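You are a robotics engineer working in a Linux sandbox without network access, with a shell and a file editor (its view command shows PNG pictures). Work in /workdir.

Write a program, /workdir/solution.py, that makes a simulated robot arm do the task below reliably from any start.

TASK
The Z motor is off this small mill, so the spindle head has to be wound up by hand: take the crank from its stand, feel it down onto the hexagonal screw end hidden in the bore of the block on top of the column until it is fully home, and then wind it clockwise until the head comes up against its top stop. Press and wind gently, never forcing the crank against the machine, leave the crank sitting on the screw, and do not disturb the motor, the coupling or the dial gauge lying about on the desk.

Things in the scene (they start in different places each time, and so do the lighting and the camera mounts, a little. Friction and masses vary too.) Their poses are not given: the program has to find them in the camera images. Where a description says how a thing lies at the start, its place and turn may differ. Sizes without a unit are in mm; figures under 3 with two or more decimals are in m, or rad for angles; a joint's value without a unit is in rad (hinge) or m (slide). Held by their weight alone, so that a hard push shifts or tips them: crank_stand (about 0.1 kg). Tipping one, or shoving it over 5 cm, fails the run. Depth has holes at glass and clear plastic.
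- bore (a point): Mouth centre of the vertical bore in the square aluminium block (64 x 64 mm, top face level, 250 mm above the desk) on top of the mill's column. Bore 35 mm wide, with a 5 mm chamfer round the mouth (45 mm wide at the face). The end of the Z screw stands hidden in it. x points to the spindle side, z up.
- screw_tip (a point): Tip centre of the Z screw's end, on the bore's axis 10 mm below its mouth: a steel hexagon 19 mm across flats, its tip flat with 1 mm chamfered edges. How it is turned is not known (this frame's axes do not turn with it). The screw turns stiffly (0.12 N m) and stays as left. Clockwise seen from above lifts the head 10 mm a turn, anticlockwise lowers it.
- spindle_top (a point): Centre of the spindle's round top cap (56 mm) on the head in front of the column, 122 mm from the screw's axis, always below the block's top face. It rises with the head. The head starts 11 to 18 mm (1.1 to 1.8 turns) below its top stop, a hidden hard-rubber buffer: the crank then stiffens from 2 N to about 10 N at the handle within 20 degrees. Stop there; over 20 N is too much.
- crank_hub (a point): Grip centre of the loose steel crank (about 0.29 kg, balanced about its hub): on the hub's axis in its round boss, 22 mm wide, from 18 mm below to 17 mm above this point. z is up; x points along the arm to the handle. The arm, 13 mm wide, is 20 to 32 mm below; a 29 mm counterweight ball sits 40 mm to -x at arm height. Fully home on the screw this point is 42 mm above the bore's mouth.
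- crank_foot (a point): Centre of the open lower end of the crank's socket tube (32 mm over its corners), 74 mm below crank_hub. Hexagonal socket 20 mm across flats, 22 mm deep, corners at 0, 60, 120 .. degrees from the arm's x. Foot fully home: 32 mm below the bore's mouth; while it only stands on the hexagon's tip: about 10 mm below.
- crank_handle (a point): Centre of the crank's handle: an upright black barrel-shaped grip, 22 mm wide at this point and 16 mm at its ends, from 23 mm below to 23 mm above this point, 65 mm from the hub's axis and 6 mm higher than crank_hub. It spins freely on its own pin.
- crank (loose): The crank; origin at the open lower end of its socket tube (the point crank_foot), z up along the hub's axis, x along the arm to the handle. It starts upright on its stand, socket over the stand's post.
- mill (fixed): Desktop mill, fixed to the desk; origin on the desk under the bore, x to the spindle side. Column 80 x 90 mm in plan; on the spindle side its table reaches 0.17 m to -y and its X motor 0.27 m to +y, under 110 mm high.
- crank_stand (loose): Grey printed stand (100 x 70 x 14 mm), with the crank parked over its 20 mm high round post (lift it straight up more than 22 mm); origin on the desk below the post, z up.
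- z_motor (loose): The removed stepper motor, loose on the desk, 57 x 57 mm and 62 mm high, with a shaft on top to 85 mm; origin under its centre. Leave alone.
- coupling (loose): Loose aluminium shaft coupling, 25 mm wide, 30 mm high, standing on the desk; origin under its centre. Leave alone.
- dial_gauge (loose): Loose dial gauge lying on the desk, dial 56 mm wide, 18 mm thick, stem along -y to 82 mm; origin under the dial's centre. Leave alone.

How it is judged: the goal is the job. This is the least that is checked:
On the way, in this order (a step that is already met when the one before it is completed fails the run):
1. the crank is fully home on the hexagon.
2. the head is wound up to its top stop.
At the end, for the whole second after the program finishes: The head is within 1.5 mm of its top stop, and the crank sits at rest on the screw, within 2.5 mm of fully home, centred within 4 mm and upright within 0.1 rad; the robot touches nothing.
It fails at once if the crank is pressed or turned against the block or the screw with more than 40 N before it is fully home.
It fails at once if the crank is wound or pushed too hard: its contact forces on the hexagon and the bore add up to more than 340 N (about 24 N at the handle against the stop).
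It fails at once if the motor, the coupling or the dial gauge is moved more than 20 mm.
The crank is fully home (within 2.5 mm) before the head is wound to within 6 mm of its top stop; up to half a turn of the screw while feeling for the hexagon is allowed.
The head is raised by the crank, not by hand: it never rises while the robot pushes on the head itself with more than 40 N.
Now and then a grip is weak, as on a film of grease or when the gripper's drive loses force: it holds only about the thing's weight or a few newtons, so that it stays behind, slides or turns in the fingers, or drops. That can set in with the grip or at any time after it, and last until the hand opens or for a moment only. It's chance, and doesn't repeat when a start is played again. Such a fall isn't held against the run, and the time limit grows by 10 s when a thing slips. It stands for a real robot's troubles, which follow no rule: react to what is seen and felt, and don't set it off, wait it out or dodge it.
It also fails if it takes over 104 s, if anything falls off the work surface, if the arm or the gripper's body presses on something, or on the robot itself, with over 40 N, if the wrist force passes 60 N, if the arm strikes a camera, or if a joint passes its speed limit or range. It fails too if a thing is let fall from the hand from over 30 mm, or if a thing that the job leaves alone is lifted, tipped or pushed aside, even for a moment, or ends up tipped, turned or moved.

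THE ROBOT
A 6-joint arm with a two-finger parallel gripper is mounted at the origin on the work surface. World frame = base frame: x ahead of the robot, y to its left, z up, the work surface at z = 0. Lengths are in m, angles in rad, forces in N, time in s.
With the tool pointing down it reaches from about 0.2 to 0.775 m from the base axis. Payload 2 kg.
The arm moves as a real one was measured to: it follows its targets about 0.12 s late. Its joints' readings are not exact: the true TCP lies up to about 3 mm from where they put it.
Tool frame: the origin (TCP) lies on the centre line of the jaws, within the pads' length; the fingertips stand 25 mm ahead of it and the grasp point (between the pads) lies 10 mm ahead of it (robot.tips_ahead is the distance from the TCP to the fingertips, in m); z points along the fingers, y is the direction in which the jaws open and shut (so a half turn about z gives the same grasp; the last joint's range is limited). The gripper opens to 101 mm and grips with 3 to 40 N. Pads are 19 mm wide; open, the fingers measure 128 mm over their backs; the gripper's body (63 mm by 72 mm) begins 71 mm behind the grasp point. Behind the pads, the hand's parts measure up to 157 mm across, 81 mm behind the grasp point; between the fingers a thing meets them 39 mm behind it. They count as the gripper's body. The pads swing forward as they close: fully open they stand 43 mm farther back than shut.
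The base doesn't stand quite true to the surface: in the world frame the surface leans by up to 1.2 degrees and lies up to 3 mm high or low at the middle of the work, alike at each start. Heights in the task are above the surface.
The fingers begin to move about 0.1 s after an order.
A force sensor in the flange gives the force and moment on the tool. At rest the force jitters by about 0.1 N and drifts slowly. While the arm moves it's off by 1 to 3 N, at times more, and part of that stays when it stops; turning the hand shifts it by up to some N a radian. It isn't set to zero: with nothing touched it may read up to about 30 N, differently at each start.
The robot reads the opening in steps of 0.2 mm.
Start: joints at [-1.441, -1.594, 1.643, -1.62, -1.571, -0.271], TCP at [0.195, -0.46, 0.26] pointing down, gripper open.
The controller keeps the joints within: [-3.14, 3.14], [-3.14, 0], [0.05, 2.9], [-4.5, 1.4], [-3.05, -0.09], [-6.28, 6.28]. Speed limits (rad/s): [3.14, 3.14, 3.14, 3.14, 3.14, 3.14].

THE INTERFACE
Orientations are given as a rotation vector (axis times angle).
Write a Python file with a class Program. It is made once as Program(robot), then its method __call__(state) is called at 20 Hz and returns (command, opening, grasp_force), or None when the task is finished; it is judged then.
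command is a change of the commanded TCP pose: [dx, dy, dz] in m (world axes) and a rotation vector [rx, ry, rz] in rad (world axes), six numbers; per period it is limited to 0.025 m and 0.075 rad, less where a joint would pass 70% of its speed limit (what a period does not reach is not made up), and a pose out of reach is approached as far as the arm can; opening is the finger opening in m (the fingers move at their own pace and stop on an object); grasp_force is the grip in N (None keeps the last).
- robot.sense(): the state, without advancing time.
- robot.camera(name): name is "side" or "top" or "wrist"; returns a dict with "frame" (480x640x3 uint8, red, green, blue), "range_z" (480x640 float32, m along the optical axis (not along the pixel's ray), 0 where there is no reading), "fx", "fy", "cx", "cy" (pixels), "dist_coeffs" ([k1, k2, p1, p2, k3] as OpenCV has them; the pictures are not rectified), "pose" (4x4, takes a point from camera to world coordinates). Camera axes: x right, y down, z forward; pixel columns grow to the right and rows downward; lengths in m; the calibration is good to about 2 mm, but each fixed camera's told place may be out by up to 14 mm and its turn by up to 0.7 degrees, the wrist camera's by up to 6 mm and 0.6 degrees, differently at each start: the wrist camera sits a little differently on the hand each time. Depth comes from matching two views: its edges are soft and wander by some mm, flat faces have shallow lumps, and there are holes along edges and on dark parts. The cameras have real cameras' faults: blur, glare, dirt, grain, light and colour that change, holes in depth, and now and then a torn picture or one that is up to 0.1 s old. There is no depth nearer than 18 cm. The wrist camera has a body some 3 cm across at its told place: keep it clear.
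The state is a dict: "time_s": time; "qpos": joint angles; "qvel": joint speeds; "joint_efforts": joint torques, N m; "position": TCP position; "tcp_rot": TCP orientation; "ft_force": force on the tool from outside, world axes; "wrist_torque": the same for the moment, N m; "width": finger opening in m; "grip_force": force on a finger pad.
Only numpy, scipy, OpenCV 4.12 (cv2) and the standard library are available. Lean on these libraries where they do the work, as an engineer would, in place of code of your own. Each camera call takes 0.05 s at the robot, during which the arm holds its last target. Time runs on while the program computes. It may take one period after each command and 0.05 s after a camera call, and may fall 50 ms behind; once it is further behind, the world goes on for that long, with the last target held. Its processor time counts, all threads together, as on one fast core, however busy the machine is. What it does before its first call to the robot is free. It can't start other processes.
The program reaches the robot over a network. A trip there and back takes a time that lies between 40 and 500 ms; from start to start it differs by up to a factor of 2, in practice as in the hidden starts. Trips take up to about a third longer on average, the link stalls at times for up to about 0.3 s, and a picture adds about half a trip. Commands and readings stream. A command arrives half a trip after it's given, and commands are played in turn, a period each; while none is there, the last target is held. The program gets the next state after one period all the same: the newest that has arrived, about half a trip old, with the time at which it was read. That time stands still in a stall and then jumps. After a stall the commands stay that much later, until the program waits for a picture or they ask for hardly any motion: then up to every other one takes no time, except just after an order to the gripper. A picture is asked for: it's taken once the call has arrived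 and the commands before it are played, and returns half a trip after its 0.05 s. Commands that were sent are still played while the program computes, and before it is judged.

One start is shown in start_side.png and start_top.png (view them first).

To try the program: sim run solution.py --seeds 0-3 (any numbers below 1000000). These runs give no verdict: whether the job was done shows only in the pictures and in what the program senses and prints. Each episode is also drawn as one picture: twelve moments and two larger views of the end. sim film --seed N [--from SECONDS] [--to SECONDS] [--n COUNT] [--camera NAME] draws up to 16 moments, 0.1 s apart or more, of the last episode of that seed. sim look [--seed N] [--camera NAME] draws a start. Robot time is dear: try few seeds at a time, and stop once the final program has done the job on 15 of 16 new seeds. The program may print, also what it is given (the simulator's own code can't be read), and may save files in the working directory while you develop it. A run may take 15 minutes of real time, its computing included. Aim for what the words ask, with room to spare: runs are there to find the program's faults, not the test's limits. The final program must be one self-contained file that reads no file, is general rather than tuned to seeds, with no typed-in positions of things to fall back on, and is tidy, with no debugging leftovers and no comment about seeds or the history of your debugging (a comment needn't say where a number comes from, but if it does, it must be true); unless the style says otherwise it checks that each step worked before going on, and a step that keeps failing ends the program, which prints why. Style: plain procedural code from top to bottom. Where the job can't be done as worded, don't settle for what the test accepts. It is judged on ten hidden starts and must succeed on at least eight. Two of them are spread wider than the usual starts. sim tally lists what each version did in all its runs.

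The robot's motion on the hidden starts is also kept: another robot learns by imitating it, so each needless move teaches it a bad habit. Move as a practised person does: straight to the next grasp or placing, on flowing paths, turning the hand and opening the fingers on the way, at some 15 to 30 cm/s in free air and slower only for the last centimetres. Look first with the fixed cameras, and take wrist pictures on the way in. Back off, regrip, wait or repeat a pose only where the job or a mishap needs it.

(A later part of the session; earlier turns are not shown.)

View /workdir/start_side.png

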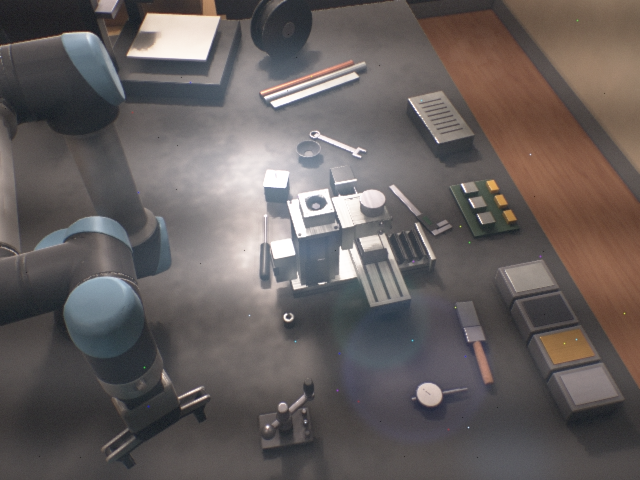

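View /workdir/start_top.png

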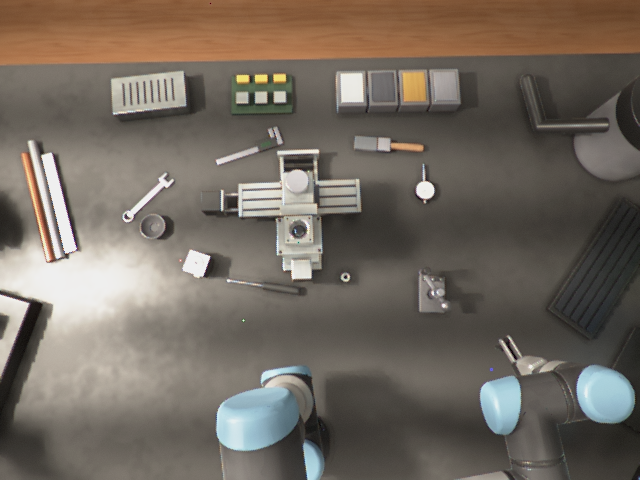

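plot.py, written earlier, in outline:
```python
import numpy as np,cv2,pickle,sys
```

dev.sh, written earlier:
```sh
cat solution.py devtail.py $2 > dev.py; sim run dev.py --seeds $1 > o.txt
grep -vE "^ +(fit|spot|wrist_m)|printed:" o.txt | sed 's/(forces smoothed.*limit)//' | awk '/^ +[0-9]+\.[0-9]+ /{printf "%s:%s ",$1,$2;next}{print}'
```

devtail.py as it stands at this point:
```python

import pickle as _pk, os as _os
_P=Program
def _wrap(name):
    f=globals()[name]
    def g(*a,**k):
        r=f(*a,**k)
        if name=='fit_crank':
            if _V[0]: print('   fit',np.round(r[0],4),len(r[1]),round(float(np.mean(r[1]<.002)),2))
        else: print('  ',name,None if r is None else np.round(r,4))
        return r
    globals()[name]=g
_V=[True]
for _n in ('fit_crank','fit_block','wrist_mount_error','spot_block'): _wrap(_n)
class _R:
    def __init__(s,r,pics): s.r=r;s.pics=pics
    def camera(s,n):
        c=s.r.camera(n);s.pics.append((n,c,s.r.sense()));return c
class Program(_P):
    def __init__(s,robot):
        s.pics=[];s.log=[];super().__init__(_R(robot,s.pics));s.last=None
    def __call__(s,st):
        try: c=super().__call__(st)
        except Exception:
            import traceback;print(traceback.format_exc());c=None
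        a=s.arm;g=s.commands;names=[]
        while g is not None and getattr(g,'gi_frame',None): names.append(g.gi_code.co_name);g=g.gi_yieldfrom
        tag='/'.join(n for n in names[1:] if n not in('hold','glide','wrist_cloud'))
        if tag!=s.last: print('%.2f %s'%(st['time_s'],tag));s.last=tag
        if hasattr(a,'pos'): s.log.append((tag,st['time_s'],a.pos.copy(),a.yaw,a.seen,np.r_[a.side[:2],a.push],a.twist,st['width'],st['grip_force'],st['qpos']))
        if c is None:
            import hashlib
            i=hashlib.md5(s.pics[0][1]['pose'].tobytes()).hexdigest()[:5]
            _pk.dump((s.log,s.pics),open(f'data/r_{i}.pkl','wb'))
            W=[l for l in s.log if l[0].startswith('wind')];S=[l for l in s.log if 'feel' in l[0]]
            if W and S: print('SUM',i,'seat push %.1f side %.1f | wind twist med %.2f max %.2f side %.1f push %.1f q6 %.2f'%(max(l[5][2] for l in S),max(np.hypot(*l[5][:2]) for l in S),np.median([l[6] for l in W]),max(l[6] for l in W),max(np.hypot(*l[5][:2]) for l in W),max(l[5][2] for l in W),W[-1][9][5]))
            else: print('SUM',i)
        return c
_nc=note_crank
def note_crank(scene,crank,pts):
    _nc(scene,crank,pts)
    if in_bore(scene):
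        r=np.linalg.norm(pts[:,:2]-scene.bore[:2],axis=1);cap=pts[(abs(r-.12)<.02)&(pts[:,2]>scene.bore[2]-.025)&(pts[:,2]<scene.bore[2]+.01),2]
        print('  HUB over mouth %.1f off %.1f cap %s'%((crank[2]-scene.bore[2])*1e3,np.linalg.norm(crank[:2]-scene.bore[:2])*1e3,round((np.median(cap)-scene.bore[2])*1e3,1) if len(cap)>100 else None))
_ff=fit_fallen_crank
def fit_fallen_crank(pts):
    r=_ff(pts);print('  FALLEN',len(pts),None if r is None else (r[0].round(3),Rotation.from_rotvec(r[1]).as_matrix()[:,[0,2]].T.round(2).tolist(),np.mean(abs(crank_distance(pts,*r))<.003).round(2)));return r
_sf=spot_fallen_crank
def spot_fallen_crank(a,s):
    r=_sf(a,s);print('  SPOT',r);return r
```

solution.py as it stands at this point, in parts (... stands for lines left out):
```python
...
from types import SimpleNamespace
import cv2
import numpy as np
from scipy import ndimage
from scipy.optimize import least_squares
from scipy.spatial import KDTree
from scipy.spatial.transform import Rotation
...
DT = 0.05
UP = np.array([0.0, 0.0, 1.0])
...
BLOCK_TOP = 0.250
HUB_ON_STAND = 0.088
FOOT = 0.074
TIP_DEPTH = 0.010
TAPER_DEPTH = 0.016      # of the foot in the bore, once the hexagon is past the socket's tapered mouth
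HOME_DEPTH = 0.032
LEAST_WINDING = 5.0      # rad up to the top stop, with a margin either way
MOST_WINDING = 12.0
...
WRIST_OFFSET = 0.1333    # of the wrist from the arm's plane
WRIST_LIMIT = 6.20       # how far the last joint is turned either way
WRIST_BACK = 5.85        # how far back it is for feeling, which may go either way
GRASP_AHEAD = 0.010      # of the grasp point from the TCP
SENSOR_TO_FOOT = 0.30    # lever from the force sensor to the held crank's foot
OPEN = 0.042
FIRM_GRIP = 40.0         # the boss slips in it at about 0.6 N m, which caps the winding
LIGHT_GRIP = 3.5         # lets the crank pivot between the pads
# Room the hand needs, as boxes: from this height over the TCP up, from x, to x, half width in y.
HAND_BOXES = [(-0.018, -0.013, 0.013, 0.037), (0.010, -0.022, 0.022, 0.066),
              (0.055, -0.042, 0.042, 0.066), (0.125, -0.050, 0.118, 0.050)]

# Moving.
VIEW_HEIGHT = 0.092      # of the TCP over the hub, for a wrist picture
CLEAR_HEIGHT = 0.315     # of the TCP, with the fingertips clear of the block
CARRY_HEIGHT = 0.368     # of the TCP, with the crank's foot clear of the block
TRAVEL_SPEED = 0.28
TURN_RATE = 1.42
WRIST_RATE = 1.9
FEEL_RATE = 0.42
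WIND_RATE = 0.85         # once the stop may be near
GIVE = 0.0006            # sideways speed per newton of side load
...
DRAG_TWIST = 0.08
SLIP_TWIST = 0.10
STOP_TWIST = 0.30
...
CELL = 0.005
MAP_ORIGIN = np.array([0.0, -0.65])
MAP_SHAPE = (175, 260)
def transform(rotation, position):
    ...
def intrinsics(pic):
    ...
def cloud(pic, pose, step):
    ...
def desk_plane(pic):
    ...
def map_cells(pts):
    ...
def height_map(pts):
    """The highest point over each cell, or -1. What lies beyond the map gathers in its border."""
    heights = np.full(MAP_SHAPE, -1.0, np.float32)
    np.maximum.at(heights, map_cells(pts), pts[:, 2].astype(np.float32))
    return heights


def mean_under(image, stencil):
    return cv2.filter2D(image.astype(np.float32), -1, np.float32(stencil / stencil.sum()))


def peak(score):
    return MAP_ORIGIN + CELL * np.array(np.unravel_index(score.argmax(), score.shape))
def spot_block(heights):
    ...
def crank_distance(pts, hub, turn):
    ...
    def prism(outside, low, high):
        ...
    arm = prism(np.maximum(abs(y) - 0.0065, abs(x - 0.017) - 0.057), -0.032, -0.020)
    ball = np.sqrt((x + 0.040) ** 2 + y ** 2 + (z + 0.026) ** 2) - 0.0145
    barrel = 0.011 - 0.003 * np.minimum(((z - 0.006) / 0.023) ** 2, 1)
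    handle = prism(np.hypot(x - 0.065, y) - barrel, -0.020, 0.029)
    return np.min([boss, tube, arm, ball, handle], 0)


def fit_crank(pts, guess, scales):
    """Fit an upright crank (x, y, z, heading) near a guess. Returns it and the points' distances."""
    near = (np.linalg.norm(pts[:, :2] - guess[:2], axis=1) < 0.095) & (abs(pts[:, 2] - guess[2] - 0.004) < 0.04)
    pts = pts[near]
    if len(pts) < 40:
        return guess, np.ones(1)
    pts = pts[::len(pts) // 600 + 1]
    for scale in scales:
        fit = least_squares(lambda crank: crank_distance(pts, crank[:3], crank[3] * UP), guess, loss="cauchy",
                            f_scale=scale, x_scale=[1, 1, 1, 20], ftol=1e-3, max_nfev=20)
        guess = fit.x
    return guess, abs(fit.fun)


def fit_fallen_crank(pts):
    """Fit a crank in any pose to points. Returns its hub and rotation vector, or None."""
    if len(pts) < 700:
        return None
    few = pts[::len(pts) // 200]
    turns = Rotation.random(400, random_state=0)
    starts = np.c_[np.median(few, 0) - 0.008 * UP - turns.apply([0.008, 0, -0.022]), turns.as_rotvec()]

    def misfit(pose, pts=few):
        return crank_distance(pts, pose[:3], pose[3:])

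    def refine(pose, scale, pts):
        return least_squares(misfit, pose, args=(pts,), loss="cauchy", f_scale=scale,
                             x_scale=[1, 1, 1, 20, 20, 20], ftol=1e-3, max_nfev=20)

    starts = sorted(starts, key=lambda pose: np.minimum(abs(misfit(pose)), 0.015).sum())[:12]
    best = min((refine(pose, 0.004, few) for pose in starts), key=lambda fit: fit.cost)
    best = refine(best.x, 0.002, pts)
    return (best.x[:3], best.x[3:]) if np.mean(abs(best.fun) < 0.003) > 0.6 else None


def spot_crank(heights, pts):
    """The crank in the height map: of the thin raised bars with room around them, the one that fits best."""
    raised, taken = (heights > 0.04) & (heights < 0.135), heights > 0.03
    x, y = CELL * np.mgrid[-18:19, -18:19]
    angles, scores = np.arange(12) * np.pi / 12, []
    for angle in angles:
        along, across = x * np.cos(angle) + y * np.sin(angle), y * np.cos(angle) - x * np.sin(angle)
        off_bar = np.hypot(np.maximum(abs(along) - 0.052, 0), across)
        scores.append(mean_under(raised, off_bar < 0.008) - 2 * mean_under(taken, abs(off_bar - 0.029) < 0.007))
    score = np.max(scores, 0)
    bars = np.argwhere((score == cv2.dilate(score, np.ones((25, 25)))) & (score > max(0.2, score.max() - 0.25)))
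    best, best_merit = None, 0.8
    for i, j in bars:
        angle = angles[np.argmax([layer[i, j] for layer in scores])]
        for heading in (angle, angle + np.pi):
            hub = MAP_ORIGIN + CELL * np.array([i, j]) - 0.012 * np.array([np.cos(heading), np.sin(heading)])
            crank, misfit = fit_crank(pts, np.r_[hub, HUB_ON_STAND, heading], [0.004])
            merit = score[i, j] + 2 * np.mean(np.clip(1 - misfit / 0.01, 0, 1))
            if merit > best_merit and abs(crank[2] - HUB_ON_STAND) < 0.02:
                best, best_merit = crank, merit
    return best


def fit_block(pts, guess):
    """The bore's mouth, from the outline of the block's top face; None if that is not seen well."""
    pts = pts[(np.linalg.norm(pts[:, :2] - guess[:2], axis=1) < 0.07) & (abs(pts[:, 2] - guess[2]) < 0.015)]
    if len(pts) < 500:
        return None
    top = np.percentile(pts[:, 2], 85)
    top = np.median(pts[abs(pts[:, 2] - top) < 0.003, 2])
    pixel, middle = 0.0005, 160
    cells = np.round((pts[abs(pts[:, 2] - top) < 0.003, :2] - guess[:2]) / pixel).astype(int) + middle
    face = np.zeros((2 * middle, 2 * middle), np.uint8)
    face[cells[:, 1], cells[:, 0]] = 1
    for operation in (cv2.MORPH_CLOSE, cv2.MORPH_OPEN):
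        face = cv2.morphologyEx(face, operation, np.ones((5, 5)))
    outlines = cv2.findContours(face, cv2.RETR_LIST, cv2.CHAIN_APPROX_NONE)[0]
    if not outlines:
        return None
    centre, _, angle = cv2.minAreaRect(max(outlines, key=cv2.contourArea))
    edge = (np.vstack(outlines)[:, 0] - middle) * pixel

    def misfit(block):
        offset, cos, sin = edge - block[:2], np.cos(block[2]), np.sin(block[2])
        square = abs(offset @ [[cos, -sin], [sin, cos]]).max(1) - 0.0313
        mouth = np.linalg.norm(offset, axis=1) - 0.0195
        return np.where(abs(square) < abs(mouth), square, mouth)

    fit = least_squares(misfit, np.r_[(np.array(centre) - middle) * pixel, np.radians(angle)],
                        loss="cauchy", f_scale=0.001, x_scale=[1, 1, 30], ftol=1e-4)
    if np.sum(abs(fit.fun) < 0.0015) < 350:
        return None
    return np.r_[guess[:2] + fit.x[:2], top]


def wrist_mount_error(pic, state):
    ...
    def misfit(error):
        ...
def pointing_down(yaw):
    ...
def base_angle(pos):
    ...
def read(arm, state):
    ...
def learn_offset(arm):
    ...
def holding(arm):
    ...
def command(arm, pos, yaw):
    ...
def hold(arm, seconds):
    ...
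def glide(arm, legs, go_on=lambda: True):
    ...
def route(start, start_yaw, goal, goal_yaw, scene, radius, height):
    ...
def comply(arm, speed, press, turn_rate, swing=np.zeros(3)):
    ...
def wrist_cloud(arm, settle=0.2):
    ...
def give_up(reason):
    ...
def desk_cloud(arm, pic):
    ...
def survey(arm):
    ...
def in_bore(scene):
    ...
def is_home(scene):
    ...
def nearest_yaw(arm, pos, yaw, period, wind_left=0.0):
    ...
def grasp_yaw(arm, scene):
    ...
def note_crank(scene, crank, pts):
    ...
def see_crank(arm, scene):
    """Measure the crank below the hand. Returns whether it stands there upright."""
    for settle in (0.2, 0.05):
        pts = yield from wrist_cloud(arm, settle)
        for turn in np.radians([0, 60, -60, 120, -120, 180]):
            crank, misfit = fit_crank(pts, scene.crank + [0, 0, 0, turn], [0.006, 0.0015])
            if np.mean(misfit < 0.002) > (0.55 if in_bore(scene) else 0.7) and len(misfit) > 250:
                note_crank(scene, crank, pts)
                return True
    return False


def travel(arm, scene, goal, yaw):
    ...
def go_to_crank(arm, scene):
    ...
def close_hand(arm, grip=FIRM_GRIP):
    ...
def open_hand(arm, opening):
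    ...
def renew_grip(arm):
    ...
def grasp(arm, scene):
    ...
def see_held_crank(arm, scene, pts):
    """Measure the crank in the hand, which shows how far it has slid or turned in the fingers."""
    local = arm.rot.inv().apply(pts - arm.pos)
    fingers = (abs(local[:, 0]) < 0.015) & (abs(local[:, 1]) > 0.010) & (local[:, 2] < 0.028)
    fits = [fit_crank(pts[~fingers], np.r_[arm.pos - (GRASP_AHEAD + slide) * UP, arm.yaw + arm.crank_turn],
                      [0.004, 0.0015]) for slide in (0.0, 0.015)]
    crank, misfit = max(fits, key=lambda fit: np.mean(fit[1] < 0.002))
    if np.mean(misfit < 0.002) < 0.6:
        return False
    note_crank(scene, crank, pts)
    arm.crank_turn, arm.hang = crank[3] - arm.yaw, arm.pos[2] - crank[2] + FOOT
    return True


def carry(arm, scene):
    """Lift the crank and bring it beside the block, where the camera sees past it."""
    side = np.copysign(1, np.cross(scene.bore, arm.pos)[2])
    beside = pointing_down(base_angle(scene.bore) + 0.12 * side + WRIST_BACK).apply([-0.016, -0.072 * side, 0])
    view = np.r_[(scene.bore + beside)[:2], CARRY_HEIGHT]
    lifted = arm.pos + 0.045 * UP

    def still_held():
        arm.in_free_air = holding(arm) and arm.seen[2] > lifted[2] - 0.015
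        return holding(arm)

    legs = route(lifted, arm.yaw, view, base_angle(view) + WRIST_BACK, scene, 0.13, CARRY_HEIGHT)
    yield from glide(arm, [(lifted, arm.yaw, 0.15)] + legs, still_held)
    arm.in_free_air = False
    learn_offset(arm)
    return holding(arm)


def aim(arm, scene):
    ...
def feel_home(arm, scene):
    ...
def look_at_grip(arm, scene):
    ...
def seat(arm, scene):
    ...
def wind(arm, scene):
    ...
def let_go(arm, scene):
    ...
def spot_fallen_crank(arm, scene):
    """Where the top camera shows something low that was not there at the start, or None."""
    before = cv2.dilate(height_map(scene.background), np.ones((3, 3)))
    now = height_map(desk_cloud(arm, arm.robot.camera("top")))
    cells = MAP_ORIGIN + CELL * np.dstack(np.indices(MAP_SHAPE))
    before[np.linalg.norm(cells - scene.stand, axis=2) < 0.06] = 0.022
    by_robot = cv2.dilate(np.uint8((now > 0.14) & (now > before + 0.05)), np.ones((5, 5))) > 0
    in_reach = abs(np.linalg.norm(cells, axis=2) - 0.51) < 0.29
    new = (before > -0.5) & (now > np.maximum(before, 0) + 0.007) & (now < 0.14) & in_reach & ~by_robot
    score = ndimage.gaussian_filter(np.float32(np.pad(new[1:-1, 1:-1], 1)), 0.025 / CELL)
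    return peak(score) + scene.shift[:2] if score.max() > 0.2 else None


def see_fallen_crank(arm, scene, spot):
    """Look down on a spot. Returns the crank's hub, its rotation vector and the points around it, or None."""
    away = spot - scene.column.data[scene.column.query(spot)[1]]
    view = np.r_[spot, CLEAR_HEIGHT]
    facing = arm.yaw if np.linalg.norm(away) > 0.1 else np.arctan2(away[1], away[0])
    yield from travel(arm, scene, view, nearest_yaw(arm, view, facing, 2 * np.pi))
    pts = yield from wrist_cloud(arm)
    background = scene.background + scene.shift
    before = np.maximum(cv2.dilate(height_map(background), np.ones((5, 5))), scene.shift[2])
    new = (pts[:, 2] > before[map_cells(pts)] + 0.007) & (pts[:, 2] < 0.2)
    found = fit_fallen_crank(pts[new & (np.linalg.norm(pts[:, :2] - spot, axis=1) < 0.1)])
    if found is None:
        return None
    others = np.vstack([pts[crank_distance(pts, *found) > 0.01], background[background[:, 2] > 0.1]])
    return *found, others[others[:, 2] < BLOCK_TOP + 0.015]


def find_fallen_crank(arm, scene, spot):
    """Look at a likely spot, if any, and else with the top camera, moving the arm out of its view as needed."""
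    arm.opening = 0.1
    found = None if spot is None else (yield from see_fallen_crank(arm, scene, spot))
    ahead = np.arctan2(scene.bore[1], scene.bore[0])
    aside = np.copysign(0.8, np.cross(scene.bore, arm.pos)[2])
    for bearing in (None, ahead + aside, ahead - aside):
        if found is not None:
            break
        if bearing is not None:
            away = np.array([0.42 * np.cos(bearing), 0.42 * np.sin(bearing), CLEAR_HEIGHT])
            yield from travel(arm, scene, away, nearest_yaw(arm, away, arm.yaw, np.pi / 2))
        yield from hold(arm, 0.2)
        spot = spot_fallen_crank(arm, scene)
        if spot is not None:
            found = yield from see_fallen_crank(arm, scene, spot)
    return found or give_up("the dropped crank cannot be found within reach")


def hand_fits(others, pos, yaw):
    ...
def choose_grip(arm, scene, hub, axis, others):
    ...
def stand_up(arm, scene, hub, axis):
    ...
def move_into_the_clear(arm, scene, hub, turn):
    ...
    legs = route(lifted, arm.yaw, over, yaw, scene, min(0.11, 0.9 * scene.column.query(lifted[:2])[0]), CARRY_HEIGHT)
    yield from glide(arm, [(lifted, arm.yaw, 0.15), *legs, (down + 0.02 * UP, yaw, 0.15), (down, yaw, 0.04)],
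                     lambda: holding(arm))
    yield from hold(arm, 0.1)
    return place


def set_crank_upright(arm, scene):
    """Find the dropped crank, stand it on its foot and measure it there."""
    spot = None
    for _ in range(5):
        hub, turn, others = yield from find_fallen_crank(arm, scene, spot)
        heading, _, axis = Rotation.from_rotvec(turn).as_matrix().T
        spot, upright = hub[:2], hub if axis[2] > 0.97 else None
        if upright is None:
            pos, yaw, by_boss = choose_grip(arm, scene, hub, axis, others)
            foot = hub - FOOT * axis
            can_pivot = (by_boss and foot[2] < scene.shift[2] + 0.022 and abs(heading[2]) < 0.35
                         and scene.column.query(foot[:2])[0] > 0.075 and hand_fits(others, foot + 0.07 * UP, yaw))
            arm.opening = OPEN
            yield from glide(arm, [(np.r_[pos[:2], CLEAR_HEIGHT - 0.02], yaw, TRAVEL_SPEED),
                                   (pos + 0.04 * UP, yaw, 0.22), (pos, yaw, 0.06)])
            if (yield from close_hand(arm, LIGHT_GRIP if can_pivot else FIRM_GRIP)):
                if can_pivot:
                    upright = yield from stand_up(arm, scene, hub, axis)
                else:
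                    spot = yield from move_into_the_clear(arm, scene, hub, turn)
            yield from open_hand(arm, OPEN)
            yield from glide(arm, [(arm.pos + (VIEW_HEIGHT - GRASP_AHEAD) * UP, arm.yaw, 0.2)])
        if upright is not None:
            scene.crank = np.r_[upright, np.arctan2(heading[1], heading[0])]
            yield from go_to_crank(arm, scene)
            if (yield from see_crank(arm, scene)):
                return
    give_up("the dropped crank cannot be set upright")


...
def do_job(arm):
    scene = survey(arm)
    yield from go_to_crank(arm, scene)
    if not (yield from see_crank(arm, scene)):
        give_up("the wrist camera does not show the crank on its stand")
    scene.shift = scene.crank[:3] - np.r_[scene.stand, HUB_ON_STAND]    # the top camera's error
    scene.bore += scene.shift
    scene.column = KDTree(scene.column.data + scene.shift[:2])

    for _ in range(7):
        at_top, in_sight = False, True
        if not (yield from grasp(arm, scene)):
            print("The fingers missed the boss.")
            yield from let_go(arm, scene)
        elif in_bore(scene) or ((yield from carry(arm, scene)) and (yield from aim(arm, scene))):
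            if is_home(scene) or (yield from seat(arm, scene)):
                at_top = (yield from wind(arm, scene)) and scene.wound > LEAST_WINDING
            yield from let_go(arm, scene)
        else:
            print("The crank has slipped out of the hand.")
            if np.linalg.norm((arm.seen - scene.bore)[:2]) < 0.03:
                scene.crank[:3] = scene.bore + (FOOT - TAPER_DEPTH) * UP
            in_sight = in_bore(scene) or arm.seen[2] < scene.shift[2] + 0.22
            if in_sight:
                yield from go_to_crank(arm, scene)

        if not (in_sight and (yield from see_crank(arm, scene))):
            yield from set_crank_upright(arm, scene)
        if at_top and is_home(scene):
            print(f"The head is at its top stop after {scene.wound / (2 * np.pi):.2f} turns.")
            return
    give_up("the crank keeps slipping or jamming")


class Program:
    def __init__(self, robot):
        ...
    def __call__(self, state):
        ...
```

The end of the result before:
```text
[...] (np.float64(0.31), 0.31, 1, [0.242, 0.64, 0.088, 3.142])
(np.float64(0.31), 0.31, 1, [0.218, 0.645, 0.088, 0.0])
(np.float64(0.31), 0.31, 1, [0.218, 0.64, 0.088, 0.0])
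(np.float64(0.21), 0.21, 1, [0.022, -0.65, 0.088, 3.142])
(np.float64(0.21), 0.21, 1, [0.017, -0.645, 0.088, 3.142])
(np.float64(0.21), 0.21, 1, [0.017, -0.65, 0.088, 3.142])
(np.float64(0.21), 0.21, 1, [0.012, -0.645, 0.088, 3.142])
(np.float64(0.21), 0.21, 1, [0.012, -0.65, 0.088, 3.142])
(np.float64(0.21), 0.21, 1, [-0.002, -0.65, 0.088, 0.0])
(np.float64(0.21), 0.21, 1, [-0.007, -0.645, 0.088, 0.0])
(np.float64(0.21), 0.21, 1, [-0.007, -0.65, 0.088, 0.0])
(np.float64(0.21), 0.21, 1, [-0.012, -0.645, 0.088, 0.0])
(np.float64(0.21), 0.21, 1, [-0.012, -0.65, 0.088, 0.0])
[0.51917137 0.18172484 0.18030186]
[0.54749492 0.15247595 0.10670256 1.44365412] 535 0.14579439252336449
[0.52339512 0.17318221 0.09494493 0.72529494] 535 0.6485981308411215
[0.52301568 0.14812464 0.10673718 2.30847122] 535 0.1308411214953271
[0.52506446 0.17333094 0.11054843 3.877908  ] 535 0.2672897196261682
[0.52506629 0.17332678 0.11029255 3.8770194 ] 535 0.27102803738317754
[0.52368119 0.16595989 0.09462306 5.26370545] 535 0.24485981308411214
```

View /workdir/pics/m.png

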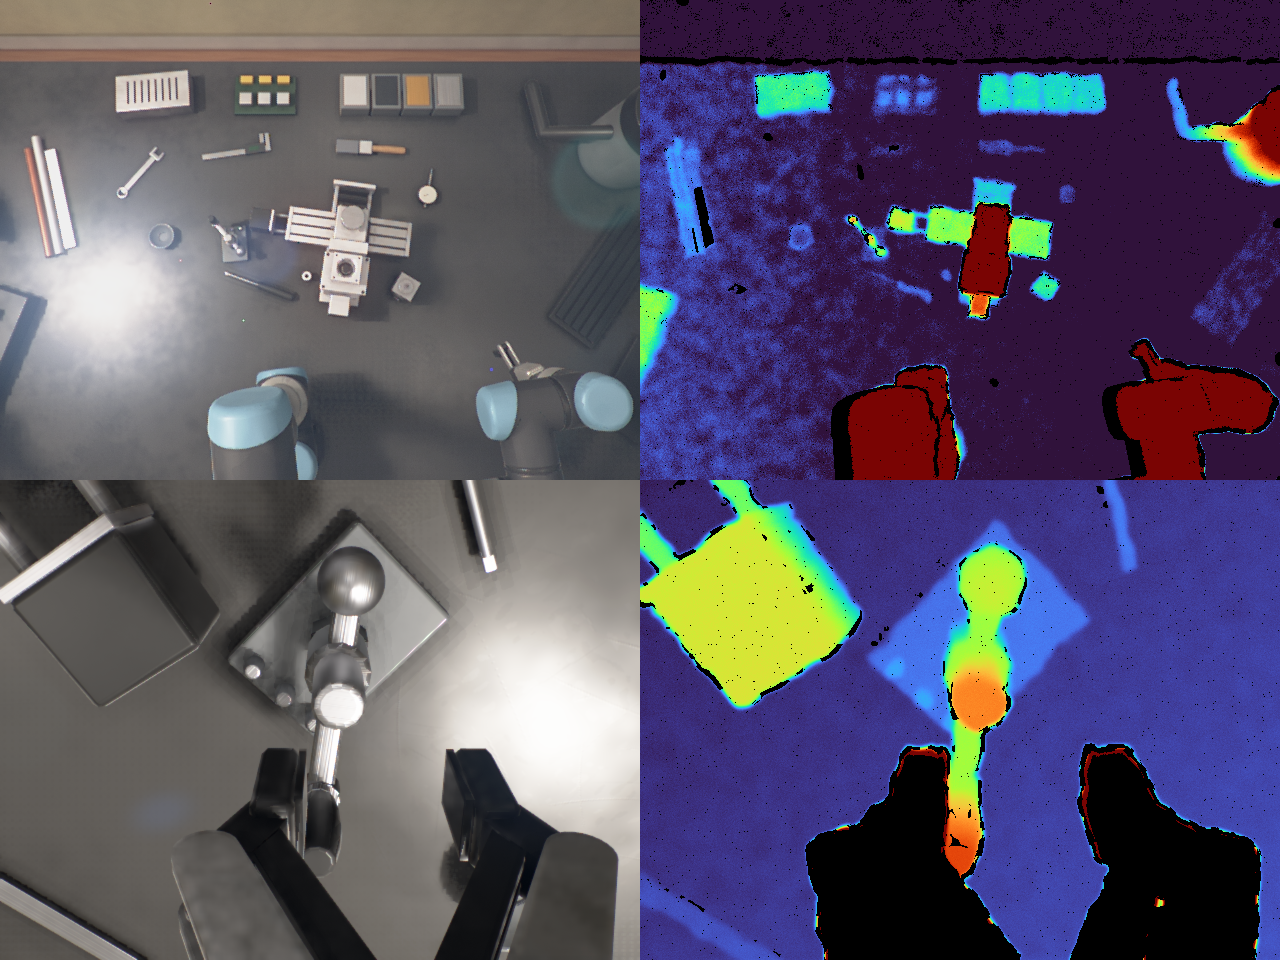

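```bash
cd /workdir; python3 - <<'E'
p=open('solution.py').read()
def rep(a,b):
    global p
    assert p.count(a)==1,a
    p=p.replace(a,b)
def between(a,b,new):
    global p
    i=p.index(a);j=p.index(b,i);p=p[:i]+new+p[j:]
between("def fit_crank","def fit_fallen",'''def fit_crank(pts, crank, scales):
    """Fit an upright crank (x, y, z, heading) to the points around a guess, at ever finer scales.

    Returns it, the share of those points that lie on it, and the length of it that they cover.
    """
    pts = pts[(abs(pts[:, :3] - crank[:3] - 0.004 * UP) < [0.11, 0.11, 0.04]).all(1)]
    for scale in scales:
        along, across, _ = Rotation.from_rotvec(-crank[3] * UP).apply(pts - crank[:3]).T
        near = np.flatnonzero(np.hypot(along - np.clip(along, -0.04, 0.065), across) < 0.016 + 4 * scale)
        if len(near) < 80:
            return crank, 0.0, 0.0
        near = near[::len(near) // 500 + 1]
        fit = least_squares(lambda pose: crank_distance(pts[near], pose[:3], pose[3] * UP), crank, loss="cauchy",
                            f_scale=scale, x_scale=[1, 1, 1, 20], ftol=1e-3, max_nfev=20)
        crank = fit.x
    on_it = abs(fit.fun) < 1.4 * scale
    return crank, on_it.mean(), np.ptp(np.percentile(along[near[on_it]], [2, 98])) if on_it.any() else 0.0


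''')
between("    score = np.max(scores, 0)","def fit_block",'''    score = np.max(scores, 0) * within_reach()
    bars = np.argwhere((score == cv2.dilate(score, np.ones((25, 25)))) & (score > max(0.2, score.max() - 0.25)))
    best, best_merit = None, 1.3
    for i, j in bars[:8]:
        angle = angles[np.argmax([layer[i, j] for layer in scores])]
        for heading in (angle, angle + np.pi):
            hub = MAP_ORIGIN + CELL * np.array([i, j]) - 0.012 * np.array([np.cos(heading), np.sin(heading)])
            crank, share, length = fit_crank(pts, np.r_[hub, HUB_ON_STAND, heading], [0.004])
            merit = score[i, j] + 2 * share
            if merit > best_merit and length > 0.08 and abs(crank[2] - HUB_ON_STAND) < 0.015:
                best, best_merit = crank, merit
    return best


''')
rep('''def mean_under''','''def cell_centres():
    return MAP_ORIGIN + CELL * np.dstack(np.indices(MAP_SHAPE))


def within_reach():
    """The cells that the hand can work over, away from the map's border."""
    reach = np.linalg.norm(cell_centres(), axis=2)
    return ndimage.binary_erosion((reach > 0.2) & (reach < 0.82), iterations=5)


def mean_under''')
rep("""    cells = MAP_ORIGIN + CELL * np.dstack(np.indices(MAP_SHAPE))
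    before[np.linalg.norm(cells - ""","""    before[np.linalg.norm(cell_centres() - """)
rep("    in_reach = abs(np.linalg.norm(cells, axis=2) - 0.51) < 0.29\n","")
rep("& in_reach &","& within_reach() &")
rep("np.float32(np.pad(new[1:-1, 1:-1], 1))","np.float32(new)")
rep("""            crank, misfit = fit_crank(pts, scene.crank + [0, 0, 0, turn], [0.006, 0.0015])
            if np.mean(misfit < 0.002) > (0.55 if in_bore(scene) else 0.7) and len(misfit) > 250:
""","""            crank, share, length = fit_crank(pts, scene.crank + [0, 0, 0, turn], [0.006, 0.003, 0.0015])
            if share > 0.65 and length > 0.085:
""")
rep("""    crank, misfit = max(fits, key=lambda fit: np.mean(fit[1] < 0.002))
    if np.mean(misfit < 0.002) < 0.6:""","""    crank, share, _ = max(fits, key=lambda fit: fit[1])
    if share < 0.6:""")
rep("lifted = arm.pos + 0.045 * UP\n","off_post, lifted = arm.pos + 0.03 * UP, np.r_[arm.pos[:2], max(arm.pos[2] + 0.04, LIFT_HEIGHT)]\n")
rep("arm.seen[2] > lifted[2] - 0.015","arm.seen[2] > off_post[2]")
rep("[(lifted, arm.yaw, 0.15)] + legs, still_held","[(off_post, arm.yaw, 0.13), (lifted, arm.yaw, TRAVEL_SPEED), *legs], still_held")
rep("CLEAR_HEIGHT = 0.315 ","LIFT_HEIGHT = 0.215      # of the TCP, with the crank's foot clear of the mill's table\nCLEAR_HEIGHT = 0.315 ")
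rep("arm.seen[2] < scene.shift[2] + 0.22","arm.seen[2] < LIFT_HEIGHT")
open('solution.py','w').write(p)
E
sed -i "s/len(r\[1\]),round(float(np.mean(r\[1\]<.002)),2))/round(r[1],2),round(r[2],3))/" devtail.py
python3 - <<'E'
import pickle,glob,numpy as np
from types import SimpleNamespace
np.set_printoptions(suppress=True,precision=3,linewidth=200)
src=open('/workdir/solution.py').read().replace("score.max() - 0.25","score.max() - 0.75").replace("bars[:8]","bars").replace("            if merit > best_merit","            L.append((merit*(length>.08)*(abs(crank[2]-.088)<.015),round(float(score[i,j]),2),i,j,share,length))\n            if merit > best_merit")
L=[];exec(src)
o=[];w=[];h=[]
for f in glob.glob('/workdir/data/g*.pkl')+glob.glob('/workdir/data/r_*.pkl'):
    d=pickle.load(open(f,'rb'));L.clear()
    top=d['top'] if isinstance(d,dict) else d[1][0][1]
    pts=desk_cloud(SimpleNamespace(level=Rotation.identity()),top);c=spot_crank(height_map(pts),pts)
    L.sort(reverse=True);b=L[0];fl=max([l[0] for l in L[1:] if l[2:4]==b[2:4]]);ot=max([l[0] for l in L if l[2:4]!=b[2:4]]+[0]);o.append((b[0],b[1],b[0]-fl,ot,b[4],b[5]))
    if not isinstance(d,dict):
        pic=d[1][3][1];P=cloud(pic,pic['pose'],2)
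        R=[fit_crank(P,c+[0,0,0,t],[.006,.003,.0015]) for t in np.radians([0,60,-60,120,-120,180])]
        bad=[r[1] for r in R[1:] if r[2]>.085 and abs((r[0][3]-R[0][0][3]+np.pi)%(2*np.pi)-np.pi)>.1]
        w.append((R[0][1],R[0][2],max(bad+[0])))
for a in (o,w): a=np.array(a);print(np.sort(a,0)[[0,1,len(a)//2,-2,-1]])
E
```

```text
[[2.376 0.58  0.166 1.526 0.839 0.112]
 [2.508 0.69  0.17  1.562 0.888 0.113]
 [2.7   0.84  0.358 1.763 0.928 0.119]
 [2.816 0.99  0.676 2.747 0.961 0.124]
 [2.854 0.99  0.676 2.763 0.962 0.125]]
[[0.908 0.113 0.338]
 [0.911 0.116 0.365]
 [0.937 0.118 0.396]
 [0.962 0.12  0.451]
 [0.969 0.121 0.468]]
```

```bash
cd /workdir; sed -i 's/None, 1.3$/None, 1.6/' solution.py; sh dev.sh 41 t2.py | grep -v drawn; sh dev.sh 32,33,38,45,46,47 droptest.py | sed 's/set_crank_upright/scu/g; s/find_fallen_crank/ffc/g; s/see_fallen_crank/sfc/g' | grep -v drawn
```

```text
seed 41: ran (31.89 s, 0.38 s of it while the program computed)
  peaks : {'wrist_N': 6.18, 'joint_speed': 0.59}
0.00:go_to_crank/travel 4.88:see_crank 5.08:grasp 6.27:grasp/close_hand 6.77:carry 8.87:aim 10.55:seat/feel_home     WEAK
19.45:seat/look_at_grip       HUB over mouth 41.6 off 0.5 cap -14.9
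19.50:wind     The crank does not follow the hand: gripping again.
20.76:wind/renew_grip/open_hand 21.06:wind/renew_grip 21.16:wind/renew_grip/close_hand 21.56:wind 29.01:let_go/open_hand 29.31:let_go 30.11:see_crank       HUB over mouth 41.5 off 1.4 cap -1.2
    The head is at its top stop after 1.39 turns.
30.31:     SUM 2bc4d seat push 8.8 side 0.5 | wind twist med 0.17 max 0.56 side 2.9 push 18.3 q6 2.84
1 run
seed 32: ran (65.01 s, 1.61 s of it while the program computed)
  peaks : {'wrist_N': 9.59, 'joint_speed': 0.45}
0.00:go_to_crank/travel 4.48:see_crank 4.68:grasp 5.92:grasp/close_hand 6.42:carry     DROP at [ 0.52480366 -0.03168511  0.368     ]
9.37:aim     The crank has slipped out of the hand.
9.57:scu/ffc       SPOT None
9.99:scu/ffc/travel 12.09:scu/ffc       SPOT [ 0.44680144 -0.12494573]
12.29:scu/ffc/sfc/travel 13.78:scu/ffc/sfc       FALLEN 1891 (array([ 0.444, -0.106,  0.019]), [[-1.0, 0.05, -0.04], [0.04, 0.98, 0.2]], np.float64(0.76))
13.97:scu 17.07:scu/close_hand 17.52:scu/stand_up 19.77:scu/open_hand 20.07:scu 20.92:scu/go_to_crank/travel 24.67:scu/see_crank 25.14:scu/ffc/sfc/travel 26.43:scu/ffc/sfc       FALLEN 1220 (array([ 0.43 , -0.209,  0.013]), [[0.96, 0.17, 0.24], [0.17, -0.98, -0.01]], np.float64(0.82))
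26.62:scu 30.23:scu/close_hand 30.98:scu/stand_up 33.48:scu/open_hand 33.83:scu 34.68:scu/go_to_crank/travel 38.43:scu/see_crank 38.63:grasp 39.93:grasp/close_hand 40.43:carry 42.88:aim 44.66:seat/feel_home 50.71:seat/look_at_grip       HUB over mouth 41.8 off 0.4 cap -19.5
50.76:wind 61.94:let_go/open_hand 62.24:let_go 63.08:see_crank       HUB over mouth 41.8 off 2.5 cap -2.9
    The head is at its top stop after 1.76 turns.
63.29:     SUM d1757 seat push 8.0 side 2.5 | wind twist med 0.17 max 0.62 side 3.2 push 10.6 q6 5.50
seed 33: ran (73.56 s, 1.68 s of it while the program computed)
  peaks : {'wrist_N': 10.76, 'joint_speed': 0.56}
0.00:go_to_crank/travel 5.31:see_crank 5.51:grasp 6.63:grasp/close_hand 7.36:carry     DROP at [0.57625835 0.21092105 0.36785089]
9.70:aim     The crank has slipped out of the hand.
9.91:scu/ffc       SPOT None
10.41:scu/ffc/travel 12.64:scu/ffc       SPOT [0.54493656 0.16439893]
12.84:scu/ffc/sfc/travel 16.67:scu/ffc/sfc       FALLEN 2098 (array([0.535, 0.139, 0.053]), [[-0.89, -0.19, -0.41], [-0.06, -0.84, 0.53]], np.float64(0.96))
16.87:scu 19.58:scu/close_hand 20.03:scu/move_into_the_clear 22.93:scu/open_hand 23.27:scu 24.12:scu/ffc/sfc/travel 25.28:scu/ffc/sfc       FALLEN 1863 (array([0.411, 0.184, 0.014]), [[-0.98, -0.17, -0.05], [0.17, -0.99, -0.02]], np.float64(0.98))
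25.48:scu 28.28:scu/close_hand 28.73:scu/move_into_the_clear 31.18:scu/open_hand 31.48:scu 32.33:scu/ffc/sfc/travel 33.48:scu/ffc/sfc       FALLEN 2086 (array([0.408, 0.205, 0.015]), [[-0.98, -0.18, -0.06], [0.18, -0.98, -0.01]], np.float64(0.97))
33.68:scu 36.37:scu/close_hand 36.88:scu/stand_up 39.38:scu/open_hand 39.67:scu 40.52:scu/go_to_crank/travel 44.27:scu/see_crank 44.48:grasp 47.62:grasp/close_hand 48.12:carry 50.77:aim 52.48:seat/feel_home 58.58:seat/look_at_grip       HUB over mouth 41.7 off 0.1 cap None
58.62:wind 70.47:let_go/open_hand 70.83:let_go 71.67:see_crank       HUB over mouth 41.7 off 0.6 cap -3.6
    The head is at its top stop after 1.84 turns.
71.88:     SUM 4dadf seat push 8.5 side 1.5 | wind twist med 0.17 max 0.52 side 2.3 push 12.3 q6 5.61
seed 38: ran (26.1 s, 0.79 s of it while the program computed)
  peaks : {'wrist_N': 6.18, 'joint_speed': 0.45}
0.00:go_to_crank/travel 4.69:see_crank 4.89:grasp 6.08:grasp/close_hand 6.58:carry 9.13:aim     DROP at [ 0.5555482  -0.05947126  0.35223225]
    The crank has slipped out of the hand.
10.87:go_to_crank/travel 11.52:see_crank       HUB over mouth 42.6 off 4.8 cap -18.1
11.72:grasp 13.12:grasp/close_hand 13.62:wind 23.22:let_go/open_hand 23.52:let_go 24.37:see_crank       HUB over mouth 41.8 off 1.1 cap -3.0
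    The head is at its top stop after 1.57 turns.
24.57:     SUM 07127
seed 45: ran (35.44 s, 0.72 s of it while the program computed)
  peaks : {'wrist_N': 35.56, 'joint_speed': 0.57}
0.00:go_to_crank/travel 5.37:see_crank 5.58:grasp 6.83:grasp/close_hand 7.38:carry 9.57:aim     DROP at [ 0.56947386 -0.12582259  0.35481631]
    The crank has slipped out of the hand.
11.13:go_to_crank/travel 11.78:see_crank       HUB over mouth 55.0 off 6.5 cap -19.9
11.98:grasp 13.24:grasp/close_hand 13.74:seat/feel_home 20.99:seat/look_at_grip       HUB over mouth 40.6 off 2.2 cap -20.1
21.04:wind 32.25:let_go/open_hand 32.60:let_go 33.45:see_crank       HUB over mouth 41.8 off 0.9 cap -3.0
    The head is at its top stop after 1.76 turns.
33.65:     SUM f39a4 seat push 20.5 side 5.6 | wind twist med 0.16 max 0.48 side 5.7 push 11.3 q6 5.38
seed 46: ran (54.21 s, 0.83 s of it while the program computed)
  peaks : {'wrist_N': 12.33, 'joint_speed': 0.56}
0.00:go_to_crank/travel 4.92:see_crank 5.12:grasp 6.43:grasp/close_hand 6.98:carry 10.28:aim     DROP at [0.51700378 0.03956195 0.36774226]
    The crank has slipped out of the hand.
11.24:scu/ffc       SPOT [0.30690717 0.15358779]
11.44:scu/ffc/sfc/travel 13.00:scu/ffc/sfc       FALLEN 1643 (array([0.241, 0.114, 0.01 ]), [[-0.48, 0.87, -0.05], [-0.88, -0.48, 0.0]], np.float64(0.97))
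13.20:scu 19.48:scu/close_hand 20.03:scu/stand_up 22.48:scu/open_hand 22.83:scu 23.68:scu/go_to_crank/travel 27.44:scu/see_crank 27.63:grasp 28.93:grasp/close_hand 29.48:carry 31.73:aim 33.48:seat/feel_home 39.48:seat/look_at_grip       HUB over mouth 41.4 off 0.3 cap -19.5
39.53:wind 51.13:let_go/open_hand 51.48:let_go 52.33:see_crank       HUB over mouth 42.2 off 1.8 cap None
    The head is at its top stop after 1.81 turns.
52.52:     SUM 73984 seat push 7.9 side 1.9 | wind twist med 0.17 max 0.60 side 3.3 push 12.2 q6 5.34
seed 47: ran (45.68 s, 1.32 s of it while the program computed)
  peaks : {'wrist_N': 8.97, 'joint_speed': 0.54}
0.00:go_to_crank/travel 4.69:see_crank 4.89:grasp 6.15:grasp/close_hand 6.65:carry     DROP at [0.4570641  0.2819029  0.21984203]
8.00:aim     The crank has slipped out of the hand.
8.20:scu/ffc       SPOT None
8.68:scu/ffc/travel 10.14:scu/ffc       SPOT [0.51610475 0.18411004]
10.34:scu/ffc/sfc/travel 11.92:scu/ffc/sfc       FALLEN 1911 (array([0.542, 0.182, 0.014]), [[0.4, 0.91, -0.06], [0.92, -0.4, -0.01]], np.float64(0.98))
12.12:scu 15.58:scu/close_hand 16.08:scu/stand_up 18.58:scu/open_hand 18.88:scu 19.73:scu/go_to_crank/travel 21.28:scu/see_crank 21.48:grasp 22.71:grasp/close_hand 23.20:carry 25.41:aim 27.12:seat/feel_home 34.42:seat/look_at_grip       HUB over mouth 41.5 off 0.3 cap -16.5
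34.48:wind 42.68:let_go/open_hand 42.98:let_go 43.83:see_crank       HUB over mouth 41.7 off 2.2 cap None
    The head is at its top stop after 1.36 turns.
44.03:     SUM 8e682 seat push 7.6 side 2.2 | wind twist med 0.17 max 0.63 side 3.3 push 11.5 q6 3.54
6 run
```

```bash
cd /workdir; python3 - <<'E'
from plot import *
log=pickle.load(open(f'data/r_f39a4.pkl','rb'))[0]
cv2.imwrite('pics/p.png',plot(log,10.3,22,W=1400,h=130))
E
```

View /workdir/pics/p.png

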